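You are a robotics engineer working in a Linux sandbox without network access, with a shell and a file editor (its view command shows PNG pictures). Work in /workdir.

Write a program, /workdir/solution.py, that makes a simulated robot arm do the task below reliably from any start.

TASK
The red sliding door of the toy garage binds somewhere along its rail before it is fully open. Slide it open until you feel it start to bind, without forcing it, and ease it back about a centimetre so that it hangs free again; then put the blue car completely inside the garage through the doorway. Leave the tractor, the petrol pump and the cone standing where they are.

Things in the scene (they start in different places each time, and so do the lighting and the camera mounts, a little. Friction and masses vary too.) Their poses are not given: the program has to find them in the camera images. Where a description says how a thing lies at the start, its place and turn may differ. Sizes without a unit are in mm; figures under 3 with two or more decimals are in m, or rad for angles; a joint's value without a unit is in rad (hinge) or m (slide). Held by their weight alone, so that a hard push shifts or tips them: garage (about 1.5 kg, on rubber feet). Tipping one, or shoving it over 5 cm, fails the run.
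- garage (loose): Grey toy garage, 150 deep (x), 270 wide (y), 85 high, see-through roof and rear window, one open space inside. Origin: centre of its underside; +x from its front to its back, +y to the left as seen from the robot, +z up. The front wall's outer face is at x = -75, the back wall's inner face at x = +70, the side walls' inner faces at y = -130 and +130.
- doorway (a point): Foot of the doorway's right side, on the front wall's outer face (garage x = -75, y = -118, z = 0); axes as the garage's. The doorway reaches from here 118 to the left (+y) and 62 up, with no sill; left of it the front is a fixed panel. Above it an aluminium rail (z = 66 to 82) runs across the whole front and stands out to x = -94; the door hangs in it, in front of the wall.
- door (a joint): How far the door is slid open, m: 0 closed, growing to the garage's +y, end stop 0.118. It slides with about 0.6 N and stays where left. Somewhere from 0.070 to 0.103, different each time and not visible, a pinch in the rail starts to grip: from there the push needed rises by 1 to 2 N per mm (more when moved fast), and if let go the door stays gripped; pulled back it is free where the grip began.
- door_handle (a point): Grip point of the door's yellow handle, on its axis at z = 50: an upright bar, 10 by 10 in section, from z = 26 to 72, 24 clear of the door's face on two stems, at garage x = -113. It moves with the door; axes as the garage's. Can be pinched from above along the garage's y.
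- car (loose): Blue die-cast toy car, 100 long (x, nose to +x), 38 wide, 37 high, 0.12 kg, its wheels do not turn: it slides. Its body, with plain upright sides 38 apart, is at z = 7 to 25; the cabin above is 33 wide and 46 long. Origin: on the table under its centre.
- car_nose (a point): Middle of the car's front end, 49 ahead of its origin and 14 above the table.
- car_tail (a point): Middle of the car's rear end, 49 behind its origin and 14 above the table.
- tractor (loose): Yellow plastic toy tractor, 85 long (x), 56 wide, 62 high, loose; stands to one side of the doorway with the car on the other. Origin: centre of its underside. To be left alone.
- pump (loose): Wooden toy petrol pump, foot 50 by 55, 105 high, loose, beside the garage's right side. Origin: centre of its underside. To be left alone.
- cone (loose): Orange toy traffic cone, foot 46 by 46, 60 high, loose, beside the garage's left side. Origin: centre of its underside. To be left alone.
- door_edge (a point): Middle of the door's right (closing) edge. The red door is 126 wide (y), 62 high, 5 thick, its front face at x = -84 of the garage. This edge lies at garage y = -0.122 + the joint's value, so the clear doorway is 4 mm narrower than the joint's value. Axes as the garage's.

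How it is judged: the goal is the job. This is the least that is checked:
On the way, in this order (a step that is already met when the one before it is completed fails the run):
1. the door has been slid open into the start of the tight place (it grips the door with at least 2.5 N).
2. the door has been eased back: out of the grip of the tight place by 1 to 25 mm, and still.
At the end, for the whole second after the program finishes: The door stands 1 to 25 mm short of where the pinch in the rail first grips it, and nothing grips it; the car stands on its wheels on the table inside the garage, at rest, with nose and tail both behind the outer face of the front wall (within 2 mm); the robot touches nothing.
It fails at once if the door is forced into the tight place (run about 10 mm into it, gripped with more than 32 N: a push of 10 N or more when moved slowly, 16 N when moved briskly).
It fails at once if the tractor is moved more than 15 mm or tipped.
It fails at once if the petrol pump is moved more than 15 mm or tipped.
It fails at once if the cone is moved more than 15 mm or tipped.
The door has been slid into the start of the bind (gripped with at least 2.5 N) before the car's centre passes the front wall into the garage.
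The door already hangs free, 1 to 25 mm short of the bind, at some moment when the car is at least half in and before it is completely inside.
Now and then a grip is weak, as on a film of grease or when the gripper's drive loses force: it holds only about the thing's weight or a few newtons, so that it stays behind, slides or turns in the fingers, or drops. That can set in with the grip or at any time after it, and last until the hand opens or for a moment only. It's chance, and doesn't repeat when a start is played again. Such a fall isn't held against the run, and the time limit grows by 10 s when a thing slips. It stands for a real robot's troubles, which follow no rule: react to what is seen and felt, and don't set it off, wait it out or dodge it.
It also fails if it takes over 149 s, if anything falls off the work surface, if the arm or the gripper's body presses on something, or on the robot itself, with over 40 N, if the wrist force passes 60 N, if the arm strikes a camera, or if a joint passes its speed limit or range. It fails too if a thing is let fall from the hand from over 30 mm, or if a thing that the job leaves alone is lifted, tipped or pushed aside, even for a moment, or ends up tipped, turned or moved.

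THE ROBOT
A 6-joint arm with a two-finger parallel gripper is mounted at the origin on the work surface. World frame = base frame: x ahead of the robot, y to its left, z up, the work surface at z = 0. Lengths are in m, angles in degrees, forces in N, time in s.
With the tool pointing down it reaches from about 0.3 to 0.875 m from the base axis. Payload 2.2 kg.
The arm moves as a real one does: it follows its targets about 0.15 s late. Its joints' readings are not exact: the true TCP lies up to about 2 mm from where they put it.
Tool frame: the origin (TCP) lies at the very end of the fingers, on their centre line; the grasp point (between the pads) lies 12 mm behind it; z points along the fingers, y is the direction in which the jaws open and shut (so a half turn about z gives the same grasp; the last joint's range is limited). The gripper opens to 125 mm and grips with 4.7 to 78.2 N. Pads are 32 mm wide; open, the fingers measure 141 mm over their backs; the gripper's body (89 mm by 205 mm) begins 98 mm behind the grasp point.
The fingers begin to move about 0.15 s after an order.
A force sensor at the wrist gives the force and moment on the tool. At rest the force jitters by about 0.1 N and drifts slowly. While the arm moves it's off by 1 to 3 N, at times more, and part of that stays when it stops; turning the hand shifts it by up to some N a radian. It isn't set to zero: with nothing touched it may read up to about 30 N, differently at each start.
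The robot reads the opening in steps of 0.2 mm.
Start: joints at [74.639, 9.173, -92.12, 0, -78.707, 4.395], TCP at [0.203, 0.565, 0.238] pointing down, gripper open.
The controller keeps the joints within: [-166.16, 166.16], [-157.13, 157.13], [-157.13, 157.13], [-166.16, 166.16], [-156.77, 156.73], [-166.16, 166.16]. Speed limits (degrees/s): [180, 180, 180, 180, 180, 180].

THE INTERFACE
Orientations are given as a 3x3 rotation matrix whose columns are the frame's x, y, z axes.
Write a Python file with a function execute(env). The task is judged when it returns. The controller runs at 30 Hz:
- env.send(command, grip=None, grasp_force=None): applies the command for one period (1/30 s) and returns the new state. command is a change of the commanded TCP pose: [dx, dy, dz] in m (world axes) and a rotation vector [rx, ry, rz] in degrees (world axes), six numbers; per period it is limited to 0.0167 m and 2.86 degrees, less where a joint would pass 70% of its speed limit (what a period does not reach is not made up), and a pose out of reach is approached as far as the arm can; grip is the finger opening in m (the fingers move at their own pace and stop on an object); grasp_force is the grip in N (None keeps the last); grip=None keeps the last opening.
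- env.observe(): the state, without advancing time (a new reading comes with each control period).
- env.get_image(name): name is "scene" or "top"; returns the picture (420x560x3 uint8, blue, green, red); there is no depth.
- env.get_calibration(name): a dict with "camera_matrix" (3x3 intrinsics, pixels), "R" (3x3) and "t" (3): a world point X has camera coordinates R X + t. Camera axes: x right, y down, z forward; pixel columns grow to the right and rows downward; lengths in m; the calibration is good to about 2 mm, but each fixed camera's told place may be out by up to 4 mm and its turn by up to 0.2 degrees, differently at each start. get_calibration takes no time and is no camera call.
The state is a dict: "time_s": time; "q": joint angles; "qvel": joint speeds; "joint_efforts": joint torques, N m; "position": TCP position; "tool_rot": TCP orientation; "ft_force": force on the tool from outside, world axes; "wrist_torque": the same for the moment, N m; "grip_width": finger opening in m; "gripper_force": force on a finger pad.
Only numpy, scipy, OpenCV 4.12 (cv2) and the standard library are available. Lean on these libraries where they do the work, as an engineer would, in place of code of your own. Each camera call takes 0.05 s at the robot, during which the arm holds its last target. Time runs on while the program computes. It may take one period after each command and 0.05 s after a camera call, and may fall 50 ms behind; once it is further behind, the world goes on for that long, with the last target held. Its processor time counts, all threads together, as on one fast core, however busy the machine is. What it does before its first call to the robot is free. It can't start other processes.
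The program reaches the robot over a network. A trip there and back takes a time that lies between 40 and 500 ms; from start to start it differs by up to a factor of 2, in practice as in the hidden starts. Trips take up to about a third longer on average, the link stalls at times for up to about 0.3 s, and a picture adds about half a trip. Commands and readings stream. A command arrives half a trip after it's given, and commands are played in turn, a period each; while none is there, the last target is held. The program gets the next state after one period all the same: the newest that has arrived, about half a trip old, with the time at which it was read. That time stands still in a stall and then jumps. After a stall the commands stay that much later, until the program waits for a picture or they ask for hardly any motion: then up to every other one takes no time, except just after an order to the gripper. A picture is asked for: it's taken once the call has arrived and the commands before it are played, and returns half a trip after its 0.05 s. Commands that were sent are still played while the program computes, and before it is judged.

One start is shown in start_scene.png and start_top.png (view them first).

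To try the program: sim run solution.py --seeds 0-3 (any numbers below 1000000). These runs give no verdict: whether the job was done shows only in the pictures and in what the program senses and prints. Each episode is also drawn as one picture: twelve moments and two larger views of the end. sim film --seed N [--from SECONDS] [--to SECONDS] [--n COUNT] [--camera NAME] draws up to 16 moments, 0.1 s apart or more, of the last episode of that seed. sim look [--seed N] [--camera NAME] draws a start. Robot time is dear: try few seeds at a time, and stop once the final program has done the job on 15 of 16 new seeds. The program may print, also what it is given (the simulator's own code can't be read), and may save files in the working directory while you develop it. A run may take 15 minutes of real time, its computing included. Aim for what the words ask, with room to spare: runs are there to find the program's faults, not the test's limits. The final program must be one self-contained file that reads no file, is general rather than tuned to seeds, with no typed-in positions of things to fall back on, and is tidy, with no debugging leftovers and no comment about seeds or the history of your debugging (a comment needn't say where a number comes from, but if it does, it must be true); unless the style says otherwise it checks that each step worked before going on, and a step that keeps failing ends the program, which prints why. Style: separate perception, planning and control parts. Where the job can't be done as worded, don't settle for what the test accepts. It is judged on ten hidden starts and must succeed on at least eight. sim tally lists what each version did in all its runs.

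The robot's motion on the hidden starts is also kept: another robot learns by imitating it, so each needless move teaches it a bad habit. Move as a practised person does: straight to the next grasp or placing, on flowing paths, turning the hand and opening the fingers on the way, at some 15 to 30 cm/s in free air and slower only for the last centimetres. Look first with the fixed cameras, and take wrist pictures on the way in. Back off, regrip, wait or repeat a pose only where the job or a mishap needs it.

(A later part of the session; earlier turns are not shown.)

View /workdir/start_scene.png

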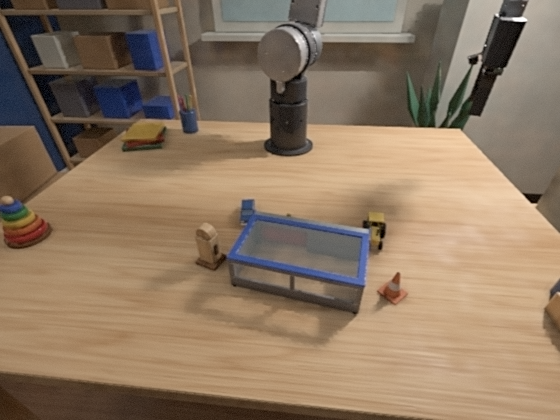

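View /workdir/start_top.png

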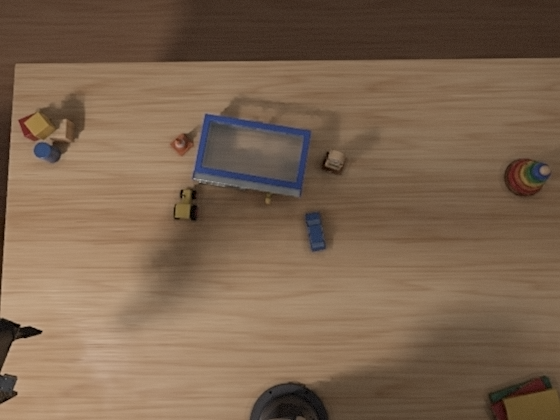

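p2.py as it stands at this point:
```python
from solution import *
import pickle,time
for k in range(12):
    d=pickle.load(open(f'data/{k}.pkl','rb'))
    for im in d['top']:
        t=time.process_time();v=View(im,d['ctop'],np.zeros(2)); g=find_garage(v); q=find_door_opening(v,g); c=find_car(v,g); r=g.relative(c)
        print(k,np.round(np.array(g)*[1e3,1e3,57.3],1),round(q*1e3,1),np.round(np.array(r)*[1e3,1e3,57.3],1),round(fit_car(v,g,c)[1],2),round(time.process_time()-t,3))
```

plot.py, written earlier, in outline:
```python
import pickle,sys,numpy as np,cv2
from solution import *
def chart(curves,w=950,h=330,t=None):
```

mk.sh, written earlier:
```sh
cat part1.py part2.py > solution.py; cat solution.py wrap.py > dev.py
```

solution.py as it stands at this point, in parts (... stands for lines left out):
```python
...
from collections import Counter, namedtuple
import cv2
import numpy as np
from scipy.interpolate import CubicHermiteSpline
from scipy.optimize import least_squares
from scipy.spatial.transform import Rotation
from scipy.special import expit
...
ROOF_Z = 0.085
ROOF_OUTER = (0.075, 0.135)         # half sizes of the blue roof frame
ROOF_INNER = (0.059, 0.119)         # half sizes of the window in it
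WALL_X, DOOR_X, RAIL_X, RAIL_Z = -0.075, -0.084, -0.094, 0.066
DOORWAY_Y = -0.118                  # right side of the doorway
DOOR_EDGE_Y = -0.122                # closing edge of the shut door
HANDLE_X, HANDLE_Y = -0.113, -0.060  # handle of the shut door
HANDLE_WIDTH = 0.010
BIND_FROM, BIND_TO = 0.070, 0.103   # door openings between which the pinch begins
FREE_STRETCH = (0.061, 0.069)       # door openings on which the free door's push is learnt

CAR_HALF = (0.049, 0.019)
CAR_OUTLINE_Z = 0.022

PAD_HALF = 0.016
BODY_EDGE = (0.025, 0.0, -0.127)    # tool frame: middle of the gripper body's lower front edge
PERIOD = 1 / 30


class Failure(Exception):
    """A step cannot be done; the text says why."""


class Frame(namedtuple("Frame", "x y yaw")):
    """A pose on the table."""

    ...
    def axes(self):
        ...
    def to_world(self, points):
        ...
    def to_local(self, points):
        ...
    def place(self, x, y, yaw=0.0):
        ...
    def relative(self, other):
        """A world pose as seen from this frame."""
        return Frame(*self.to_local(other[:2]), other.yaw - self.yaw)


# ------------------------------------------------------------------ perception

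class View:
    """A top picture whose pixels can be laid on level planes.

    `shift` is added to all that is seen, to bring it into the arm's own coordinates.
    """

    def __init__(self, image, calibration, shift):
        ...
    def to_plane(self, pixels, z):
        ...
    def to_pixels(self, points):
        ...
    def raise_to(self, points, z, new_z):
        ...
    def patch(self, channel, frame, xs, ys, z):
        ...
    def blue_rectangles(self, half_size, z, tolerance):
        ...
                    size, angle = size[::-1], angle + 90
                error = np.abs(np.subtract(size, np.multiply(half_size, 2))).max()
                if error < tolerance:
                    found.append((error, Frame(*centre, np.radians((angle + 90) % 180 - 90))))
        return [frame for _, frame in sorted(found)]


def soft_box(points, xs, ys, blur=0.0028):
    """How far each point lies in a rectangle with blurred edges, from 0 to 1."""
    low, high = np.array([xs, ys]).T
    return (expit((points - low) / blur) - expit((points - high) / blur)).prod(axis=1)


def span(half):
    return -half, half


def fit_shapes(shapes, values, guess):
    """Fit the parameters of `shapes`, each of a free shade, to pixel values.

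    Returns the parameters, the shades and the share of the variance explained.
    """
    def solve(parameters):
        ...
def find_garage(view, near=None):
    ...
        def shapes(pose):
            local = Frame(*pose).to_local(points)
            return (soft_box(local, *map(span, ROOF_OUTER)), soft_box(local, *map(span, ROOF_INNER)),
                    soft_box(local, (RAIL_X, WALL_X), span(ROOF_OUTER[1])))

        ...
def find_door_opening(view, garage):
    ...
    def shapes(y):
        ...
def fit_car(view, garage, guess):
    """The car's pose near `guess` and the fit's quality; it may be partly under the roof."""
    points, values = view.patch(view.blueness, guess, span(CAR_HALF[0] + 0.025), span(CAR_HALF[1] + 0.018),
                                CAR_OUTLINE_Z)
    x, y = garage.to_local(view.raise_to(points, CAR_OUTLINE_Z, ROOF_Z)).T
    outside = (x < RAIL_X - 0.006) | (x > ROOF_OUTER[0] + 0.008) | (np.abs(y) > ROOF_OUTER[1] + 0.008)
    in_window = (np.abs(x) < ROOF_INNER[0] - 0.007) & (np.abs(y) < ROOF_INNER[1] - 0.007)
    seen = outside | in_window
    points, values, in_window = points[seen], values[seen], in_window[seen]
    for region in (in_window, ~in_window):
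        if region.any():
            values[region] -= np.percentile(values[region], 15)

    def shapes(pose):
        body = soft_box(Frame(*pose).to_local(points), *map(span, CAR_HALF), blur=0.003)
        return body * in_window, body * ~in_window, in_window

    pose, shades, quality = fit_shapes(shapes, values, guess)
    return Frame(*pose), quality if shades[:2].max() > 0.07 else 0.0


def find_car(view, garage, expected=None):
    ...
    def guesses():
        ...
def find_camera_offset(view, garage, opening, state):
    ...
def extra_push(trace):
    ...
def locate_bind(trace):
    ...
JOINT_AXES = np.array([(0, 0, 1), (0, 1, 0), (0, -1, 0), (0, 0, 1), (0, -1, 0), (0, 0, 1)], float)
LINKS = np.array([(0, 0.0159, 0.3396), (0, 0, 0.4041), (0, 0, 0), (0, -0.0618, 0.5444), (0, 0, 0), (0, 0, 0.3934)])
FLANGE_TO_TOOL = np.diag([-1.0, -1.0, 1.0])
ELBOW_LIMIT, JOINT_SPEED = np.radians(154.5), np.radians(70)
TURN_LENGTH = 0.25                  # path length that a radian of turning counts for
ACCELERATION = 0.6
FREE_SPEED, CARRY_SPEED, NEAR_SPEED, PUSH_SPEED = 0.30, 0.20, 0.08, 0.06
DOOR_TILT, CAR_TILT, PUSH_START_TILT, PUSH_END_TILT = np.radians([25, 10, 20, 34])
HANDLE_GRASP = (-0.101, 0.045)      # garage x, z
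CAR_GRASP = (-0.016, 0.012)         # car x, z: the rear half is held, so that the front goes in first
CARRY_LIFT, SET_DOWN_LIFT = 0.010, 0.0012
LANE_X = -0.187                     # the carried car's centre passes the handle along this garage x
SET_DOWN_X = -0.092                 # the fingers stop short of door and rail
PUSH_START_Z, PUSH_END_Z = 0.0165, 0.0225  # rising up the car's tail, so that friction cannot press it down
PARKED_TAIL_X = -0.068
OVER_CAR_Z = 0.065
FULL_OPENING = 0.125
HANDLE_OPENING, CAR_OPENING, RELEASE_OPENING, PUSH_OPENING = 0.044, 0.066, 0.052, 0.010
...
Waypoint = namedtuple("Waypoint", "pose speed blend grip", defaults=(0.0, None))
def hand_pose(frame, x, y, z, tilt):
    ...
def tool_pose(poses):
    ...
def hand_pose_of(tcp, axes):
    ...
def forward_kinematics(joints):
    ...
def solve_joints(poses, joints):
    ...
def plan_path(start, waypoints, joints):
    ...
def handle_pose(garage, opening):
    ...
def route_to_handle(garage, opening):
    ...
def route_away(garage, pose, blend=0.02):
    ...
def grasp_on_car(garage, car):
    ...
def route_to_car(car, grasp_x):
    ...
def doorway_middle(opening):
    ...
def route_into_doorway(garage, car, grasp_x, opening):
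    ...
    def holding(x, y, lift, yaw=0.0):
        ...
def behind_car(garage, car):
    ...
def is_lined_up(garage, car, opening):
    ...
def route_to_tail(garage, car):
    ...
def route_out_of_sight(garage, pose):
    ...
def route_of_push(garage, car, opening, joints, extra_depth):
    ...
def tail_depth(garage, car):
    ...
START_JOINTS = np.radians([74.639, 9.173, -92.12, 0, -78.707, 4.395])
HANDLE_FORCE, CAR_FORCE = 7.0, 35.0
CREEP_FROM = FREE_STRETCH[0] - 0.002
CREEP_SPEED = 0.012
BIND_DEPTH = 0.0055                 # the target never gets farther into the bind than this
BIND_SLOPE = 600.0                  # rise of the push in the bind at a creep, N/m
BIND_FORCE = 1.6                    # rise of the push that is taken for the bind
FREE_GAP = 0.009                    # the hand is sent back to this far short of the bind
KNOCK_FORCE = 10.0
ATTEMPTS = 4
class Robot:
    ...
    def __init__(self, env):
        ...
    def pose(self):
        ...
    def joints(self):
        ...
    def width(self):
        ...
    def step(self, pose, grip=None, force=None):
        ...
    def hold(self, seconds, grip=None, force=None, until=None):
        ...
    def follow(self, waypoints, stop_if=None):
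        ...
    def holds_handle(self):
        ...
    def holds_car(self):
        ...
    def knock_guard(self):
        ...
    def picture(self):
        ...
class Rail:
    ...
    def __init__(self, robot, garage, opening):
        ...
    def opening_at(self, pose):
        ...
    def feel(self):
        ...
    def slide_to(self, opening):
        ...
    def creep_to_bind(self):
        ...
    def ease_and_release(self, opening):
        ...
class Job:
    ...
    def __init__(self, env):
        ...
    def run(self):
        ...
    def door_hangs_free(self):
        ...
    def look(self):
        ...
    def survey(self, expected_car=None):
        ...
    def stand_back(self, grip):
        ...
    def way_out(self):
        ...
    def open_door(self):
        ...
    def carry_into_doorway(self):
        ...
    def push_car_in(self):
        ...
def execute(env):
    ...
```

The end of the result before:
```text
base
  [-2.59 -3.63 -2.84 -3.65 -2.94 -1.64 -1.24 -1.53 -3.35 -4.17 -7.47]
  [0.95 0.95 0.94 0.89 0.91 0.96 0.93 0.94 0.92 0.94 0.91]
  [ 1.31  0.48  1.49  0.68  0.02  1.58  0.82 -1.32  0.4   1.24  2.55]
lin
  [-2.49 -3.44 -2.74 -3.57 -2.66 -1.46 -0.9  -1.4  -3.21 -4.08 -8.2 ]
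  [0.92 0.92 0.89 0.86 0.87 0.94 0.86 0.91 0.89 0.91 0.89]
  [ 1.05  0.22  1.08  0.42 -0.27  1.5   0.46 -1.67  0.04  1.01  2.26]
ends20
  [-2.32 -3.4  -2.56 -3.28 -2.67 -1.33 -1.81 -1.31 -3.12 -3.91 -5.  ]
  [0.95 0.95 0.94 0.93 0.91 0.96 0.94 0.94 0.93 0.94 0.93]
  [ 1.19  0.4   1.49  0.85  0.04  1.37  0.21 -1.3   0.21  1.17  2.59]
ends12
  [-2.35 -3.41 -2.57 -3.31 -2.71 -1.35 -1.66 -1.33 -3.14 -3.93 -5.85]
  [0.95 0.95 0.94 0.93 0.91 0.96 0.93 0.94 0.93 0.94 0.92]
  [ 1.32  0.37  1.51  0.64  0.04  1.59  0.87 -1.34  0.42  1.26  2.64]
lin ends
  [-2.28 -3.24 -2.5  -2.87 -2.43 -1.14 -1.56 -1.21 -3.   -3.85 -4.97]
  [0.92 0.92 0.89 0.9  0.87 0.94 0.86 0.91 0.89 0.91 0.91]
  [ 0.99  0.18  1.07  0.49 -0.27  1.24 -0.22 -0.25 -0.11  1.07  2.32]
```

```bash
cd /workdir; python3 - <<'E'
s=open('part1.py').read()
s=s.replace('''        body = soft_box(Frame(*pose).to_local(points), *map(span, CAR_HALF), blur=0.003)
        return body * in_window, body * ~in_window, in_window''','''        local = Frame(*pose).to_local(points)
        body = soft_box(local, *map(span, CAR_HALF))
        cabin = soft_box(local, span(CABIN_HALF), span(CAR_HALF[1]))
        return body * in_window, body * ~in_window, cabin * in_window, cabin * ~in_window, in_window''')
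s=s.replace("CAR_OUTLINE_Z = 0.022","CABIN_HALF = 0.020\nCAR_OUTLINE_Z = 0.022")
s=s.replace("quality if shades[:2].max() > 0.07 else 0.0","quality if max(shades[:2] + np.maximum(shades[2:4], 0)) > 0.07 else 0.0")
s=s.replace("def soft_box(points, xs, ys, blur=0.0028):","def soft_box(points, xs, ys):").replace("/ blur)","/ BLUR)").replace("PERIOD = 1 / 30\n","PERIOD = 1 / 30\nBLUR = 0.0028                       # width of a colour edge in the top picture\n")
s=s.replace('''class View:''','''class View:''').replace('''def span(half):
    return -half, half


''','').replace('''class Failure(''','''def span(half):
    return -half, half


class Failure(''')
open('part1.py','w').write(s)
E
sh mk.sh; python3 p2.py | awk 'NR%2'; python3 -m pyflakes solution.py; awk 'length>120' solution.py; sed -n '205,700p' solution.py
```

```text
0 [668.7  74.  -11.2] 21.2 [-154.2 -188.5   17.2] 0.99 0.049
1 [600.4 209.   10.3] 7.7 [-147.4 -193.2  -19.2] 0.98 0.043
2 [ 7.056e+02  5.000e-01 -9.800e+00] 17.1 [-148.8 -196.3    1.7] 0.99 0.043
3 [680.5 -62.    1.7] 4.0 [-159.8  165.1  -15.6] 0.98 0.042
4 [ 581.1 -134.8   -9.4] 17.6 [-164.3 -199.     6.5] 0.98 0.047
5 [693.9  69.4  -6.1] 9.1 [-161.3  158.4   -1.7] 0.98 0.045
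6 [630.2  19.3  -5.2] 3.1 [-158.5 -198.2   20.2] 0.98 0.043
7 [598.5  69.9   6.4] 23.4 [-163.4  157.9   -1.2] 0.98 0.045
8 [ 695.2 -126.4   -2.7] 27.5 [-167.9  175.3  -15.8] 0.98 0.042
9 [681.9 -12.2   6.2] 20.3 [-157.1  151.9   -2.8] 0.98 0.041
10 [ 668.9 -111.6   -8.1] 15.6 [-148.3  160.3   18. ] 0.99 0.041
11 [679.2 -64.3 -10.8] 6.0 [-166.4 -198.     5.1] 0.98 0.042
        if expected:
            yield expected
        yield from view.blue_rectangles(CAR_HALF, CAR_OUTLINE_Z, 0.02)[:4]
        for x in np.arange(-0.14, 0.02, 0.03):
            yield garage.place(x, DOORWAY_Y + 0.035)

    for guess in guesses():
        car, quality = fit_car(view, garage, guess)
        if quality > 0.8 and np.hypot(*guess.to_local(car[:2])) < 0.02:
            return car
    raise Failure("the car is not to be seen")


def find_camera_offset(view, garage, opening, state):
    """The shift that brings a hand pinching the handle, as seen, to where the arm reports it.

    Sideways it comes from the handle, forward from the grey gripper body's edge against the wood.
    """
    tcp, axes = state["position"], state["tool_rot"]
    sideways = garage.to_local(tcp[:2])[1] - HANDLE_Y - opening
    middle = tcp + axes @ BODY_EDGE
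    edge, seen = Frame(*middle[:2], garage.yaw), []
    for y in (-0.075, -0.060, -0.045, 0.045, 0.060, 0.075):
        points, values = view.patch(view.warmth, edge, span(0.018), (y - 0.0075, y + 0.0075), middle[2])
        ahead = edge.to_local(points)[:, 0]
        (x,), shades, quality = fit_shapes(lambda x: [expit((ahead - x[0]) / 0.0025)], values, [0.001])
        if quality > 0.9 and shades[0] > 0 and abs(x) < 0.012:
            seen.append(x)
    return garage.axes @ (-np.median(seen) if seen else 0.0, sideways)


def extra_push(trace):
    """How much harder the door is to push now than on the stretch that is always free."""
    places, pushes, _ = np.array(trace).T
    free = (places > FREE_STRETCH[0]) & (places < FREE_STRETCH[1])
    return np.median(pushes[-5:]) - np.median(pushes[free]) if free.sum() > 5 else 0.0


def locate_bind(trace):
    """The opening at which the push began to rise, and the push before that."""
    places, pushes, _ = np.array(trace).T
    recent = places > max(places[-1] - 0.015, FREE_STRETCH[0])
    (onset,), shades, _ = fit_shapes(lambda onset: [np.maximum(places[recent] - onset[0], 0)],
                                     pushes[recent], [places[-1] - 0.002])
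    return np.clip(onset, places[-1] - 0.004, places[-1] - 0.0005), shades[1]


# -------------------------------------------------------------------- planning
# A hand pose is (x, y, z, yaw, tilt, roll) of the fingertips' front corner. With no tilt
# the fingers point down and the jaws close across the yaw; tilt leans the hand back.

# Per joint: its axis, and the link that follows it.
JOINT_AXES = np.array([(0, 0, 1), (0, 1, 0), (0, -1, 0), (0, 0, 1), (0, -1, 0), (0, 0, 1)], float)
LINKS = np.array([(0, 0.0159, 0.3396), (0, 0, 0.4041), (0, 0, 0), (0, -0.0618, 0.5444), (0, 0, 0), (0, 0, 0.3934)])
FLANGE_TO_TOOL = np.diag([-1.0, -1.0, 1.0])
ELBOW_LIMIT, JOINT_SPEED = np.radians(154.5), np.radians(70)
TURN_LENGTH = 0.25                  # path length that a radian of turning counts for
ACCELERATION = 0.6

FREE_SPEED, CARRY_SPEED, NEAR_SPEED, PUSH_SPEED = 0.30, 0.20, 0.08, 0.06
DOOR_TILT, CAR_TILT, PUSH_START_TILT, PUSH_END_TILT = np.radians([25, 10, 20, 34])
HANDLE_GRASP = (-0.101, 0.045)      # garage x, z
CAR_GRASP = (-0.016, 0.012)         # car x, z: the rear half is held, so that the front goes in first
CARRY_LIFT, SET_DOWN_LIFT = 0.010, 0.0012
LANE_X = -0.187                     # the carried car's centre passes the handle along this garage x
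SET_DOWN_X = -0.092                 # the fingers stop short of door and rail
PUSH_START_Z, PUSH_END_Z = 0.0165, 0.0225  # rising up the car's tail, so that friction cannot press it down
PARKED_TAIL_X = -0.068
OVER_CAR_Z = 0.065
FULL_OPENING = 0.125
HANDLE_OPENING, CAR_OPENING, RELEASE_OPENING, PUSH_OPENING = 0.044, 0.066, 0.052, 0.010

# `blend` rounds the corner at a waypoint; `speed` and `grip` hold on the way to it.
Waypoint = namedtuple("Waypoint", "pose speed blend grip", defaults=(0.0, None))


def hand_pose(frame, x, y, z, tilt):
    return np.r_[frame.to_world([x, y]), z, frame.yaw, tilt, 0.0]


def tool_pose(poses):
    """TCP positions and orientations of hand poses."""
    turn = Rotation.from_euler("ZYX", poses[..., 3:] * (1, -1, 1) + (0, 0, np.pi))
    return poses[..., :3] - turn.apply((PAD_HALF, 0, 0)), turn


def hand_pose_of(tcp, axes):
    angles = Rotation.from_matrix(axes * (1, -1, -1)).as_euler("ZYX") * (1, -1, 1)
    return np.r_[tcp + PAD_HALF * axes[:, 0], angles]


def forward_kinematics(joints):
    """TCP positions, orientations and Jacobians for rows of joint angles."""
    point, turn, origins, axes = np.zeros((len(joints), 3)), np.eye(3), [], []
    for axis, link, angles in zip(JOINT_AXES, LINKS, joints.T):
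        turn = turn @ Rotation.from_rotvec(np.outer(angles, axis)).as_matrix()
        origins.append(point)
        axes.append(turn @ axis)
        point = point + turn @ link
    jacobian = np.concatenate([np.cross(axes, point - np.array(origins)), axes], axis=2).transpose(1, 2, 0)
    return point, turn @ FLANGE_TO_TOOL, jacobian


def solve_joints(poses, joints):
    """Joint angles for a row of hand poses, by Newton steps from `joints`."""
    goal, goal_turn = tool_pose(poses)
    joints = np.tile(joints, (len(poses), 1))
    for _ in range(15):
        point, turn, jacobian = forward_kinematics(joints)
        error = np.c_[goal - point, (goal_turn * Rotation.from_matrix(turn).inv()).as_rotvec()]
        if np.abs(error).max() < 1e-4:
            break
        step = np.linalg.solve(jacobian, error[..., None])[..., 0]
        joints += step / np.maximum(1, np.abs(step).max(axis=1, keepdims=True) / 0.4)
    return joints


def plan_path(start, waypoints, joints):
    """One (pose, grip) per period, from rest to rest, through waypoints with rounded corners."""
    scale = np.repeat([1, TURN_LENGTH], 3)
    corners = np.array([start] + [waypoint.pose for waypoint in waypoints]) * scale
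    legs = np.diff(corners, axis=0)
    lengths = np.maximum(np.linalg.norm(legs, axis=1), 1e-9)
    along = np.linspace(0, 1, 13)[1:, None]
    points, leg_of = [corners[0]], [0]
    for i, waypoint in enumerate(waypoints):
        corner = corners[i + 1]
        before = after = corner
        if waypoint.blend:
            before = corner - legs[i] * min(waypoint.blend / lengths[i], 0.5)
            after = corner + legs[i + 1] * min(waypoint.blend / lengths[i + 1], 0.5)
        points.extend(points[-1] + along * (before - points[-1]))
        leg_of += [i] * 12
        if waypoint.blend:
            points.extend((1 - along) ** 2 * before + 2 * along * (1 - along) * corner + along ** 2 * after)
            leg_of += [i] * 6 + [i + 1] * 6
    points, leg_of = np.array(points), np.array(leg_of)
    distinct = np.r_[True, np.linalg.norm(np.diff(points, axis=0), axis=1) > 1e-7]
    points, leg_of = points[distinct], leg_of[distinct]
    if len(points) < 3:
        return [(waypoints[-1].pose, waypoints[-1].grip)]

    steps = np.linalg.norm(np.diff(points, axis=0), axis=1)
    distance = np.r_[0, np.cumsum(steps)]
    bend = np.linalg.norm(np.gradient(np.gradient(points, distance, axis=0), distance, axis=0), axis=1)
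    joint_rate = np.abs(np.gradient(solve_joints(points / scale, joints), distance, axis=0)).max(axis=1)
    speed = np.min([[waypoints[i].speed for i in leg_of], np.sqrt(ACCELERATION / (bend + 1e-6)),
                    JOINT_SPEED / joint_rate], axis=0)
    speed[[0, -1]] = 0
    speed = np.sqrt((speed ** 2 + 2 * ACCELERATION * np.abs(distance - distance[:, None])).min(axis=1))
    times = np.r_[0, np.cumsum(2 * steps / (speed[1:] + speed[:-1]))]

    ticks = np.clip(np.arange(-PERIOD, times[-1] + 3 * PERIOD, PERIOD), 0, times[-1])
    reached = np.convolve(CubicHermiteSpline(times, distance, speed)(ticks), np.ones(3) / 3, "valid")
    poses = np.column_stack([np.interp(reached, distance, column) for column in points.T]) / scale
    return [(pose, waypoints[i].grip) for pose, i in zip(poses, leg_of[np.searchsorted(distance[:-1], reached)])]


def handle_pose(garage, opening):
    return hand_pose(garage, HANDLE_GRASP[0], HANDLE_Y + opening, HANDLE_GRASP[1], DOOR_TILT)


def route_to_handle(garage, opening):
    """In from above, aimed a little off so that the pinch jams the door neither shut nor into the bind."""
    opening += 0.005 if opening < BIND_FROM / 2 else -0.002
    above = hand_pose(garage, HANDLE_GRASP[0] - 0.040, HANDLE_Y + opening, 0.135, DOOR_TILT)
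    near = hand_pose(garage, HANDLE_GRASP[0] - 0.010, HANDLE_Y + opening, 0.068, DOOR_TILT)
    return [Waypoint(above, FREE_SPEED, 0.12, HANDLE_OPENING), Waypoint(near, CARRY_SPEED, 0.01),
            Waypoint(handle_pose(garage, opening), NEAR_SPEED)]


def route_away(garage, pose, blend=0.02):
    """Back from the garage's front and up, clear of the handle and over the car."""
    x, y = garage.to_local(pose[:2])
    z, tilt = max(pose[2] + 0.02, OVER_CAR_Z), min(pose[4], PUSH_START_TILT)
    clear = hand_pose(garage, min(x, HANDLE_X - 0.035), y, z, tilt)
    return [Waypoint(clear, CARRY_SPEED, blend)]


def grasp_on_car(garage, car):
    """Where along the car to hold it: farther back if it stands partly in the doorway."""
    x = min(CAR_GRASP[0], SET_DOWN_X - garage.relative(car).x)
    if x < -CAR_HALF[0] + 0.012:
        raise Failure("the car stands askew too far in the doorway to be taken again")
    return x


def route_to_car(car, grasp_x):
    above, near, grasp = (hand_pose(car, grasp_x - back, 0, z, CAR_TILT)
                          for back, z in ((0.008, OVER_CAR_Z + 0.015), (0.002, 0.030), (0, CAR_GRASP[1])))
    return [Waypoint(above, FREE_SPEED, 0.04, CAR_OPENING), Waypoint(near, CARRY_SPEED, 0.005),
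            Waypoint(grasp, NEAR_SPEED)]


def doorway_middle(opening):
    return (DOORWAY_Y + DOOR_EDGE_Y + opening) / 2


def route_into_doorway(garage, car, grasp_x, opening):
    """Carry the car low along the garage's front, then nose first into the doorway."""
    def holding(x, y, lift, yaw=0.0):
        return hand_pose(garage.place(x, y, yaw), grasp_x, 0, CAR_GRASP[1] + lift, CAR_TILT)

    start, middle, end_x = garage.relative(car), doorway_middle(opening), SET_DOWN_X - grasp_x
    in_the_open = start.x + CAR_HALF[0] < RAIL_X and abs(start.y - middle) > 0.06
    lane_y = start.y + 0.04 * np.sign(middle - start.y) * in_the_open
    return [Waypoint(holding(start.x - 0.002, start.y, CARRY_LIFT, start.yaw), NEAR_SPEED, 0.005),
            Waypoint(holding(LANE_X, lane_y, CARRY_LIFT, start.yaw * 0.7), CARRY_SPEED, 0.02),
            Waypoint(holding(LANE_X, middle, CARRY_LIFT), CARRY_SPEED, 0.03),
            Waypoint(holding(end_x - 0.02, middle, CARRY_LIFT / 2), 1.25 * NEAR_SPEED, 0.005),
            Waypoint(holding(end_x, middle, SET_DOWN_LIFT), PUSH_SPEED)]


def behind_car(garage, car):
    return hand_pose(garage, *garage.relative(car).to_world([-CAR_HALF[0] - 0.012, 0]), PUSH_START_Z, PUSH_START_TILT)


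def is_lined_up(garage, car, opening):
    """Whether a push from behind takes the car through the doorway."""
    car = garage.relative(car)
    room = (DOOR_EDGE_Y + opening - DOORWAY_Y) / 2 - CAR_HALF[1]
    nose_x, nose_y = car.to_world([CAR_HALF[0], 0])
    if nose_x > WALL_X:
        return abs(car.yaw) < np.radians(20) and abs(car.y - doorway_middle(opening)) < room + 0.01
    return (nose_x > HANDLE_X and abs(car.yaw) < np.radians(6)
            and abs(nose_y - doorway_middle(opening)) < room - 0.003)


def route_to_tail(garage, car):
    """Down from above to behind a car that is lined up."""
    behind = behind_car(garage, car)
    x, y = garage.to_local(behind[:2])
    above, low = (hand_pose(garage, min(x, HANDLE_X) - back, y, z, CAR_TILT)
                  for back, z in ((0.03, OVER_CAR_Z), (0.015, PUSH_START_Z)))
    return [Waypoint(above, CARRY_SPEED, 0.03, PUSH_OPENING), Waypoint(low, NEAR_SPEED, 0.01),
            Waypoint(behind, NEAR_SPEED)]


def route_out_of_sight(garage, pose):
    """Away from the ground in front of the garage, so that the camera sees all of it."""
    aside = hand_pose(garage, LANE_X - 0.08, garage.to_local(pose[:2])[1], 0.11, 0.0)
    return route_away(garage, pose) + [Waypoint(aside, FREE_SPEED)]


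def route_of_push(garage, car, opening, joints, extra_depth):
    """Push the tail in, leaning the hand back so that the fingers reach under the rail."""
    tilts = np.linspace(PUSH_END_TILT, PUSH_START_TILT, 15)
    room = (DOOR_EDGE_Y + opening - DOORWAY_Y) / 2 - CAR_HALF[1] - 0.004
    y = doorway_middle(opening) + np.clip(garage.relative(car).y - doorway_middle(opening), -room, room)
    depths = np.minimum(PARKED_TAIL_X, RAIL_X + (RAIL_Z - PUSH_END_Z) * np.tan(tilts) - 0.003) + extra_depth
    ends = np.array([hand_pose(garage, x, y, PUSH_END_Z, tilt) for x, tilt in zip(depths, tilts)])
    reachable = np.abs(solve_joints(ends, joints)[:, 2]) < ELBOW_LIMIT
    if not reachable.any() or depths[reachable][0] < WALL_X:
        raise Failure("the garage is too near the robot to push the car right in")
    return [Waypoint(ends[reachable][0], PUSH_SPEED)]


def tail_depth(garage, car):
    """How far the car's hindmost corner is behind the front wall's outer face."""
    corners = [(x, y) for x in span(CAR_HALF[0]) for y in span(CAR_HALF[1])]
    return garage.relative(car).to_world(corners)[:, 0].min() - WALL_X


# --------------------------------------------------------------------- control

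START_JOINTS = np.radians([74.639, 9.173, -92.12, 0, -78.707, 4.395])
HANDLE_FORCE, CAR_FORCE = 7.0, 35.0
CREEP_FROM = FREE_STRETCH[0] - 0.002
CREEP_SPEED = 0.012
BIND_DEPTH = 0.0055                 # the target never gets farther into the bind than this
BIND_SLOPE = 600.0                  # rise of the push in the bind at a creep, N/m
BIND_FORCE = 1.6                    # rise of the push that is taken for the bind
FREE_GAP = 0.009                    # the hand is sent back to this far short of the bind
KNOCK_FORCE = 10.0
ATTEMPTS = 4


class Robot:
    """Streams hand poses to the arm and keeps the last target and reading."""

    def __init__(self, env):
        self.env = env
        self.state = env.observe()
        self.calibration = env.get_calibration("top")
        # Until it gets a command, the arm hangs a little below its first target.
        tcp, axes, _ = forward_kinematics(START_JOINTS[None])
        self.target = hand_pose_of(tcp[0], axes[0])

    @property
    def pose(self):
        return hand_pose_of(self.state["position"], self.state["tool_rot"])

    @property
    def joints(self):
        return np.radians(self.state["q"])

    @property
    def width(self):
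        return self.state["grip_width"]

    def step(self, pose, grip=None, force=None):
        points, turns = tool_pose(np.array([self.target, pose]))
        command = np.r_[points[1] - points[0], (turns[1] * turns[0].inv()).as_rotvec(degrees=True)]
        self.state = self.env.send(command, grip=grip, grasp_force=force)
        self.target = pose

    def hold(self, seconds, grip=None, force=None, until=None):
        """Stay put for `seconds`, or `until` a condition holds."""
        for _ in range(round(seconds / PERIOD)):
            self.step(self.target, grip, force)
            if until and until():
                return

    def follow(self, waypoints, stop_if=None):
        """Run a path; brake and return False as soon as `stop_if` holds."""
        path = plan_path(self.target, waypoints, self.joints)
        for i, (pose, grip) in enumerate(path):
            self.step(pose, grip)
            if stop_if and stop_if():
                for share, (later, _), (earlier, _) in zip((0.75, 0.5, 0.25), path[i + 1:], path[i:]):
                    self.step(self.target + share * (later - earlier))
                return False
        return True

    def holds_handle(self):
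        return abs(self.width - HANDLE_WIDTH) < 0.002

    def holds_car(self):
        return abs(self.width - 2 * CAR_HALF[1]) < 0.002 and self.state["gripper_force"] > CAR_FORCE / 2

    def knock_guard(self):
        """A test for a sideways force that was not there at this call."""
        rest = self.state["ft_force"][:2].copy()
        return lambda: np.linalg.norm(self.state["ft_force"][:2] - rest) > KNOCK_FORCE

    def picture(self):
        image = self.env.get_image("top")
        self.state = self.env.observe()
        return image


class Rail:
    """Moves the pinched door along its rail and records (opening, push, held) readings."""

    def __init__(self, robot, garage, opening):
        self.robot = robot
        self.along = np.r_[garage.axes[:, 1], 0, 0, 0, 0]
        self.shut = robot.target - self.along * opening
        self.trace = []

    def opening_at(self, pose):
        return (pose - self.shut) @ self.along

    def feel(self):
        """Record a reading; returns whether the handle is still held."""
        robot = self.robot
        push = -robot.state["ft_force"] @ self.along[:3]
        self.trace.append((self.opening_at(robot.pose), push, robot.holds_handle()))
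        return robot.holds_handle()

    def slide_to(self, opening):
        """Go briskly to an opening short of any bind; returns whether the handle stayed held."""
        robot = self.robot
        speed = 0.12 if self.opening_at(robot.target) < opening else 0.03
        held = robot.follow([Waypoint(self.shut + self.along * opening, speed)], lambda: not robot.holds_handle())
        robot.hold(2.0, until=lambda: self.opening_at(robot.pose) < opening + 0.002)
        return held

    def creep_to_bind(self):
        """Open on until the push rises; returns whether the handle stayed held.

        Readings come late, so the target is kept on a short lead from the last one, and
        on a shorter one as the push rises: commands still under way cannot force the door.
        """
        robot = self.robot
        while self.feel():
            felt, rise = self.trace[-1][0], extra_push(self.trace)
            if rise > BIND_FORCE:
                return True
            if felt > BIND_TO + BIND_DEPTH + 0.002:
                raise Failure("no bind was felt along the rail")
            last_free = max(felt - max(rise, 0) / BIND_SLOPE, BIND_FROM - 0.003)
            room = last_free + BIND_DEPTH - self.opening_at(robot.target)
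            robot.step(robot.target + self.along * PERIOD * np.clip(room / 0.1, 0, CREEP_SPEED))
            if len(self.trace) * PERIOD > 30:
                raise Failure("the door does not slide")
        return False

    def ease_and_release(self, opening):
        """Move gently to an opening and let go; returns the last opening at which the handle was held."""
        robot = self.robot
        for pose, _ in plan_path(robot.target, [Waypoint(self.shut + self.along * opening, 0.02)], robot.joints):
            robot.step(pose)
            self.feel()
        robot.hold(0.1)
        for _ in range(round(2.0 / PERIOD)):
            robot.step(robot.target, HANDLE_OPENING)
            if not self.feel() and abs(self.trace[-1][0] - opening) < 0.004:
                break
        return next((place for place, _, held in reversed(self.trace) if held), np.nan)


class Job:
    """The task's steps, with what is known of the scene. A step returns what went wrong, if anything."""

    def __init__(self, env):
        self.robot = Robot(env)
        self.shift = np.zeros(2)
        self.garage = self.car = self.opening = self.bind = None
        self.extra_depth = 0.0

    def run(self):
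        self.survey()
        tries = Counter()
        while not (self.door_hangs_free() and tail_depth(self.garage, self.car) > 0):
            if not self.door_hangs_free():
                step, grip = self.open_door, HANDLE_OPENING
            elif is_lined_up(self.garage, self.car, self.opening):
                step, grip = self.push_car_in, CAR_OPENING
            else:
                step, grip = self.carry_into_doorway, CAR_OPENING
            tries[step] += 1
            if tries[step] > ATTEMPTS:
                raise Failure(f"the step {step.__name__} keeps failing")
            mishap = step()
            if mishap:
                print(f"{mishap}; looking again.")
                self.stand_back(grip)
        print(f"Done: the door hangs {1000 * (self.bind - self.opening):.0f} mm short of its bind, "
              f"the car's tail is {1000 * tail_depth(self.garage, self.car):.0f} mm inside.")

    def door_hangs_free(self):
        return self.bind is not None and 0.002 < self.bind - self.opening < 0.020

    def look(self):
        view = View(self.robot.picture(), self.robot.calibration, self.shift)
        self.garage = find_garage(view, self.garage)
        self.opening = find_door_opening(view, self.garage)
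        return view

    def survey(self, expected_car=None):
        view = self.look()
        self.car = find_car(view, self.garage, expected_car)

    def stand_back(self, grip):
        """After a mishap: let go, get out of the camera's way and look again."""
        robot = self.robot
        robot.hold(0.4, min(max(grip, robot.width + 0.015), FULL_OPENING))
        robot.follow(route_out_of_sight(self.garage, robot.target))
        robot.hold(0.2)
        self.survey(self.car)

    def way_out(self):
        """Waypoints that clear the garage's front, if the hand is at it."""
        at_front = self.garage.to_local(self.robot.target[:2])[0] > HANDLE_X - 0.03
        return route_away(self.garage, self.robot.target) if at_front else []

    def open_door(self):
        """Pinch the handle, slide the door into the start of its bind, ease it back and let go."""
        robot = self.robot
        robot.follow(self.way_out() + route_to_handle(self.garage, self.opening))
        robot.hold(0.5, 0.0, HANDLE_FORCE)
        view = self.look()
        if not robot.holds_handle():
            return "The fingers missed the handle"
        offset = find_camera_offset(view, self.garage, self.opening, robot.state)
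        self.shift = self.shift + offset
        self.garage, self.car = (Frame(*(offset + frame[:2]), frame.yaw) for frame in (self.garage, self.car))

        rail = Rail(robot, self.garage, self.opening)
        if self.bind is not None:
            self.opening = rail.ease_and_release(self.bind - FREE_GAP)
        elif rail.slide_to(CREEP_FROM) and rail.creep_to_bind():
            bind, free_push = locate_bind(rail.trace)
            self.opening = rail.ease_and_release(bind - FREE_GAP)
            if sum(push > free_push + 0.8 * BIND_FORCE for _, push, _ in rail.trace) < 6:
                return "The push did not go on rising, so that was not the bind"
            self.bind = bind
        else:
            return "The hold on the handle gave way"
        return None if self.bind - self.opening > FREE_GAP / 2 else "The door did not follow the hand back"

    def carry_into_doorway(self):
        """Stand the car in the doorway, nose in, and bring the fingers behind its tail."""
        robot, garage = self.robot, self.garage
        grasp_x = grasp_on_car(garage, self.car)
        robot.follow(self.way_out() + route_to_car(self.car, grasp_x))
        robot.hold(1.6, 0.0, CAR_FORCE, until=robot.holds_car)
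        if not robot.holds_car():
            return "The fingers got no firm hold of the car"

        knocked = robot.knock_guard()
        route = route_into_doorway(garage, self.car, grasp_x, self.opening)
        if not robot.follow(route, lambda: knocked() or not robot.holds_car()):
            lowered = robot.target.copy()
            lowered[2] = route[-1].pose[2]
```

```bash
cd /workdir; python3 - <<'E'
s=open('part2.py').read()
s=s.replace('''def route_into_doorway''','''def side_room(opening):
    """The gap on each side of a car in the middle of the doorway."""
    return doorway_middle(opening) - DOORWAY_Y - CAR_HALF[1]


def route_into_doorway''').replace("(DOOR_EDGE_Y + opening - DOORWAY_Y) / 2 - CAR_HALF[1]","side_room(opening)")
s=s.replace("# the target never gets farther into the bind than this","# how far into the bind the target may get")
open('part2.py','w').write(s)
E
sh mk.sh; sim run solution.py --seeds 100-107
```

```text
seed 100: ran (40.86 s, 0.05 s of it while the program computed)
  peaks (forces smoothed over 0.04 s; joint_speed as a share of its limit): {'wrist_N': 14.9, 'joint_speed': 0.27}
  printed:
    The car slipped or met something on the way; looking again.
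    The car slipped or met something on the way; looking again.
    Done: the door hangs 10 mm short of its bind, the car's tail is 5 mm inside.
seed 101: ran (27.42 s, 0.05 s of it while the program computed)
  peaks (forces smoothed over 0.04 s; joint_speed as a share of its limit): {'wrist_N': 12.75, 'joint_speed': 0.32}
  printed:
    Done: the door hangs 8 mm short of its bind, the car's tail is 4 mm inside.
seed 102: ran (24.97 s)
  peaks (forces smoothed over 0.04 s; joint_speed as a share of its limit): {'wrist_N': 13.84, 'joint_speed': 0.3}
  printed:
    Done: the door hangs 7 mm short of its bind, the car's tail is 4 mm inside.
seed 103: ran (24.82 s)
  peaks (forces smoothed over 0.04 s; joint_speed as a share of its limit): {'wrist_N': 11.77, 'joint_speed': 0.29}
  printed:
    Done: the door hangs 5 mm short of its bind, the car's tail is 5 mm inside.
seed 104: ran (29.22 s, 0.05 s of it while the program computed)
  peaks (forces smoothed over 0.04 s; joint_speed as a share of its limit): {'wrist_N': 15.31, 'joint_speed': 0.38}
  printed:
    Done: the door hangs 9 mm short of its bind, the car's tail is 3 mm inside.
seed 105: ran (26.7 s)
  peaks (forces smoothed over 0.04 s; joint_speed as a share of its limit): {'wrist_N': 14.31, 'joint_speed': 0.38}
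  printed:
    Done: the door hangs 10 mm short of its bind, the car's tail is 4 mm inside.
seed 106: ran (29.22 s, 0.05 s of it while the program computed)
  peaks (forces smoothed over 0.04 s; joint_speed as a share of its limit): {'wrist_N': 13.43, 'joint_speed': 0.34}
  printed:
    The car slipped or met something on the way; looking again.
    Done: the door hangs 9 mm short of its bind, the car's tail is 6 mm inside.
seed 107: ran (23.9 s)
  peaks (forces smoothed over 0.04 s; joint_speed as a share of its limit): {'wrist_N': 12.31, 'joint_speed': 0.36}
  printed:
    Done: the door hangs 7 mm short of its bind, the car's tail is 6 mm inside.
seed 100 drawn, picture: /workdir/pics/film_34_100.png
seed 101 drawn, picture: /workdir/pics/film_34_101.png
seed 102 drawn, picture: /workdir/pics/film_34_102.png
seed 103 drawn, picture: /workdir/pics/film_34_103.png
seed 104 drawn, picture: /workdir/pics/film_34_104.png
seed 105 drawn, picture: /workdir/pics/film_34_105.png
seed 106 drawn, picture: /workdir/pics/film_34_106.png
seed 107 drawn, picture: /workdir/pics/film_34_107.png
8 run
```

```bash
cd /workdir; sim film --seed 100 --from 15 --to 30 --n 16 --camera top; cp $(ls -t pics/* | head -1) f100.png; sim run dev.py --seeds 100-100;  sim run dev.py --seeds 106-106; cat > p7.py <<'E'
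from plot import *
import os
for k in range(2,len(os.listdir('logs'))):
    log,pics,g,T,L,F=load(k); W=np.array([l[0]['grip_width']*1e3 for l in log]);GF=np.array([l[0]['gripper_force'] for l in log])
    i=np.argmax((GF>17.5)&(W>36)); j=i+np.argmax(W[i:]>45)-2
    print(k,'width',W[i:j].min().round(1),W[i:j].max().round(1),'pad',GF[i:j].min().round(1),'side force',np.linalg.norm(F[i:j,:2]-F[i,:2],axis=1).max().round(1))
E
python3 p7.py
```

View /workdir/f100.png

```text
picture: /workdir/pics/part_0_100.png
seed 100: ran (29.22 s, 0.05 s of it while the program computed)
  peaks (forces smoothed over 0.04 s; joint_speed as a share of its limit): {'wrist_N': 15.01, 'joint_speed': 0.27}
  printed:
    Done: the door hangs 10 mm short of its bind, the car's tail is 5 mm inside.
    log 13
seed 100 drawn, picture: /workdir/pics/film_35_100.png
1 run
seed 106: ran (23.75 s, 0.05 s of it while the program computed)
  peaks (forces smoothed over 0.04 s; joint_speed as a share of its limit): {'wrist_N': 13.4, 'joint_speed': 0.35}
  printed:
    Done: the door hangs 9 mm short of its bind, the car's tail is 6 mm inside.
    log 14
seed 106 drawn, picture: /workdir/pics/film_36_106.png
1 run
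2 width 37.8 37.8 pad 34.8 side force 2.4
3 width 37.8 38.0 pad 34.9 side force 2.5
4 width 37.8 37.8 pad 34.8 side force 2.6
5 width 38.0 38.0 pad 34.9 side force 3.6
6 width 37.8 37.8 pad 35.0 side force 2.3
7 width 37.8 37.8 pad 34.9 side force 2.7
8 width 38.0 38.0 pad 34.8 side force 3.8
9 width 37.8 38.0 pad 12.0 side force 6.2
10 width 37.8 37.8 pad 34.9 side force 2.7
11 width 38.0 41.8 pad 0.0 side force 2.4
12 width 38.0 41.8 pad 0.0 side force 3.1
13 width 38.0 38.0 pad 34.8 side force 2.6
14 width 37.8 37.8 pad 34.9 side force 2.5
```

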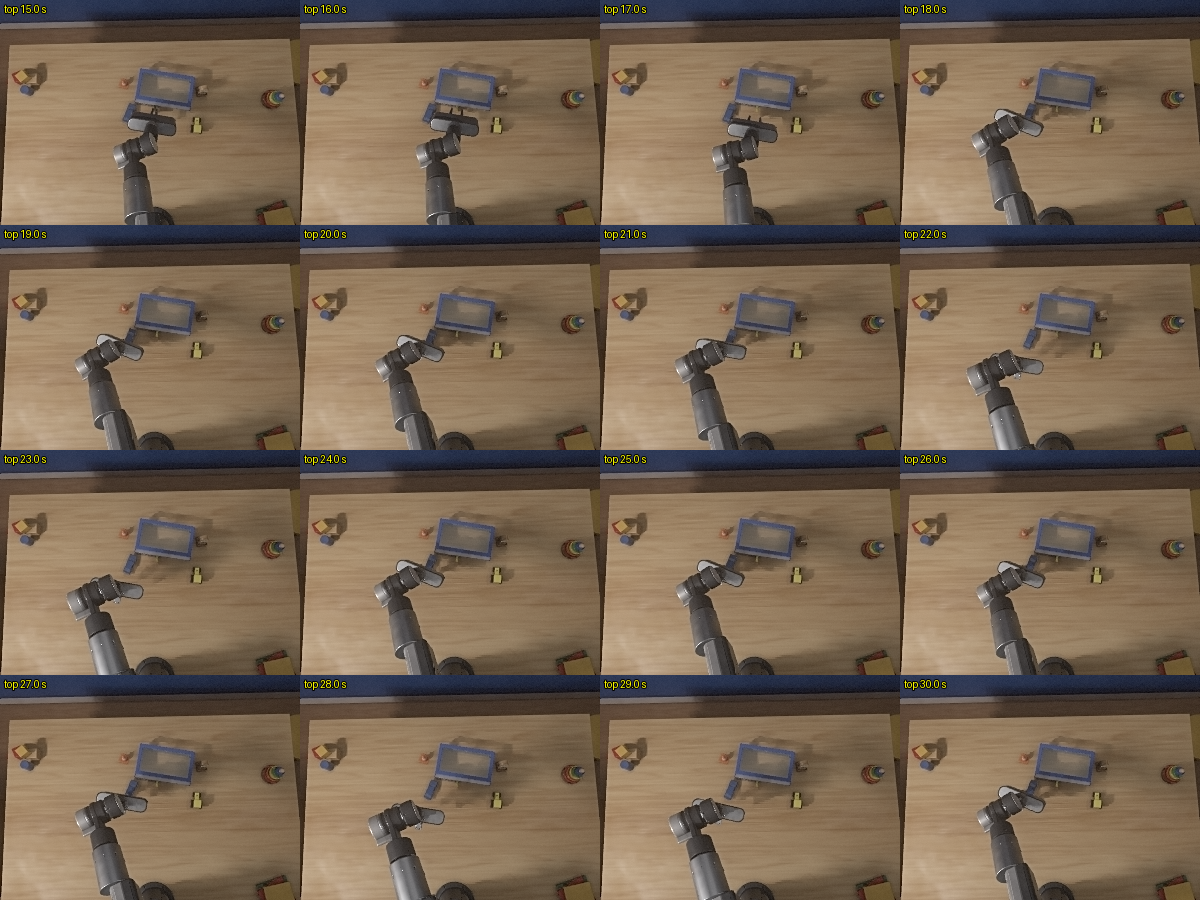

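```bash
cd /workdir; sim run solution.py --seeds 108-115 | grep -v drawn; sim tally; python3 - <<'E'
import cv2,glob,numpy as np,os
ims=[]
for s in range(100,116):
    f=sorted(glob.glob(f'pics/film_*_{s}.png'),key=os.path.getmtime)[0]; im=cv2.imread(f)[675:,:600]
    ims.append(cv2.convertScaleAbs(cv2.resize(im[110:310,160:460],(480,320),interpolation=cv2.INTER_CUBIC),alpha=1.3))
cv2.imwrite('r.png',np.vstack([np.hstack(ims[i*4:i*4+4]) for i in range(4)]))
E
```

View /workdir/r.png

```text
seed 108: ran (20.62 s, 0.26 s of it while the program computed)
  peaks (forces smoothed over 0.04 s; joint_speed as a share of its limit): {'wrist_N': 14.18, 'joint_speed': 0.3}
  printed:
    The car slipped or met something on the way; looking again.
    Stopped: the car is not to be seen.
seed 109: ran (23.62 s)
  peaks (forces smoothed over 0.04 s; joint_speed as a share of its limit): {'wrist_N': 15.86, 'joint_speed': 0.29}
  printed:
    Done: the door hangs 8 mm short of its bind, the car's tail is 4 mm inside.
seed 110: ran (33.38 s, 0.05 s of it while the program computed)
  peaks (forces smoothed over 0.04 s; joint_speed as a share of its limit): {'wrist_N': 12.75, 'joint_speed': 0.33}
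  printed:
    The car slipped or met something on the way; looking again.
    Done: the door hangs 8 mm short of its bind, the car's tail is 3 mm inside.
seed 111: ran (7.0 s, 0.05 s of it while the program computed)
  peaks (forces smoothed over 0.04 s; joint_speed as a share of its limit): {'wrist_N': 7.56, 'joint_speed': 0.28}
  printed:
    Stopped: the door's handle is not to be seen.
seed 112: ran (27.15 s)
  peaks (forces smoothed over 0.04 s; joint_speed as a share of its limit): {'wrist_N': 14.08, 'joint_speed': 0.39}
  printed:
    Done: the door hangs 9 mm short of its bind, the car's tail is 6 mm inside.
seed 113: ran (27.49 s)
  peaks (forces smoothed over 0.04 s; joint_speed as a share of its limit): {'wrist_N': 14.05, 'joint_speed': 0.27}
  printed:
    Done: the door hangs 9 mm short of its bind, the car's tail is 5 mm inside.
seed 114: ran (22.79 s, 0.21 s of it while the program computed)
  peaks (forces smoothed over 0.04 s; joint_speed as a share of its limit): {'wrist_N': 12.1, 'joint_speed': 0.38}
  printed:
    The car slipped or met something on the way; looking again.
    Stopped: the car is not to be seen.
seed 115: ran (24.1 s)
  peaks (forces smoothed over 0.04 s; joint_speed as a share of its limit): {'wrist_N': 13.13, 'joint_speed': 0.32}
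  printed:
    Done: the door hangs 7 mm short of its bind, the car's tail is 4 mm inside.
8 run
version 1, grab.py: 1 runs, on seeds 0; peak wrist force 1 N, highest fall 0 mm, largest shift of a thing to be left alone 0 mm
version 2, grab.py: 11 runs, on seeds 1-11; peak wrist force 1 N, highest fall 0 mm, largest shift of a thing to be left alone 0 mm
version 3, survey.py: 1 runs, on seeds 0; peak wrist force 3 N, highest fall 0 mm, largest shift of a thing to be left alone 0 mm
version 4, dev.py: 1 runs, on seeds 0; peak wrist force 31 N, highest fall 0 mm, largest shift of a thing to be left alone 0 mm
version 5, dev.py: 1 runs, on seeds 1; peak wrist force 16 N, highest fall 0 mm, largest shift of a thing to be left alone 0 mm
version 6, dev.py: 4 runs, on seeds 1-4; peak wrist force 16 N, highest fall 0 mm, largest shift of a thing to be left alone 0 mm
version 7, dev.py: 5 runs, on seeds 6-10; peak wrist force 15 N, highest fall 0 mm, largest shift of a thing to be left alone 0 mm
version 8, devA.py: 1 runs, on seeds 11; peak wrist force 14 N, highest fall 3 mm, largest shift of a thing to be left alone 0 mm
version 9, devB.py: 1 runs, on seeds 12; peak wrist force 14 N, highest fall 3 mm, largest shift of a thing to be left alone 0 mm
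version 10, solution.py as it stands: 16 runs, on seeds 100-115; peak wrist force 16 N, highest fall 0 mm, largest shift of a thing to be left alone 0 mm
version 11, dev.py: 2 runs, on seeds 100,106; peak wrist force 15 N, highest fall 0 mm, largest shift of a thing to be left alone 0 mm
```

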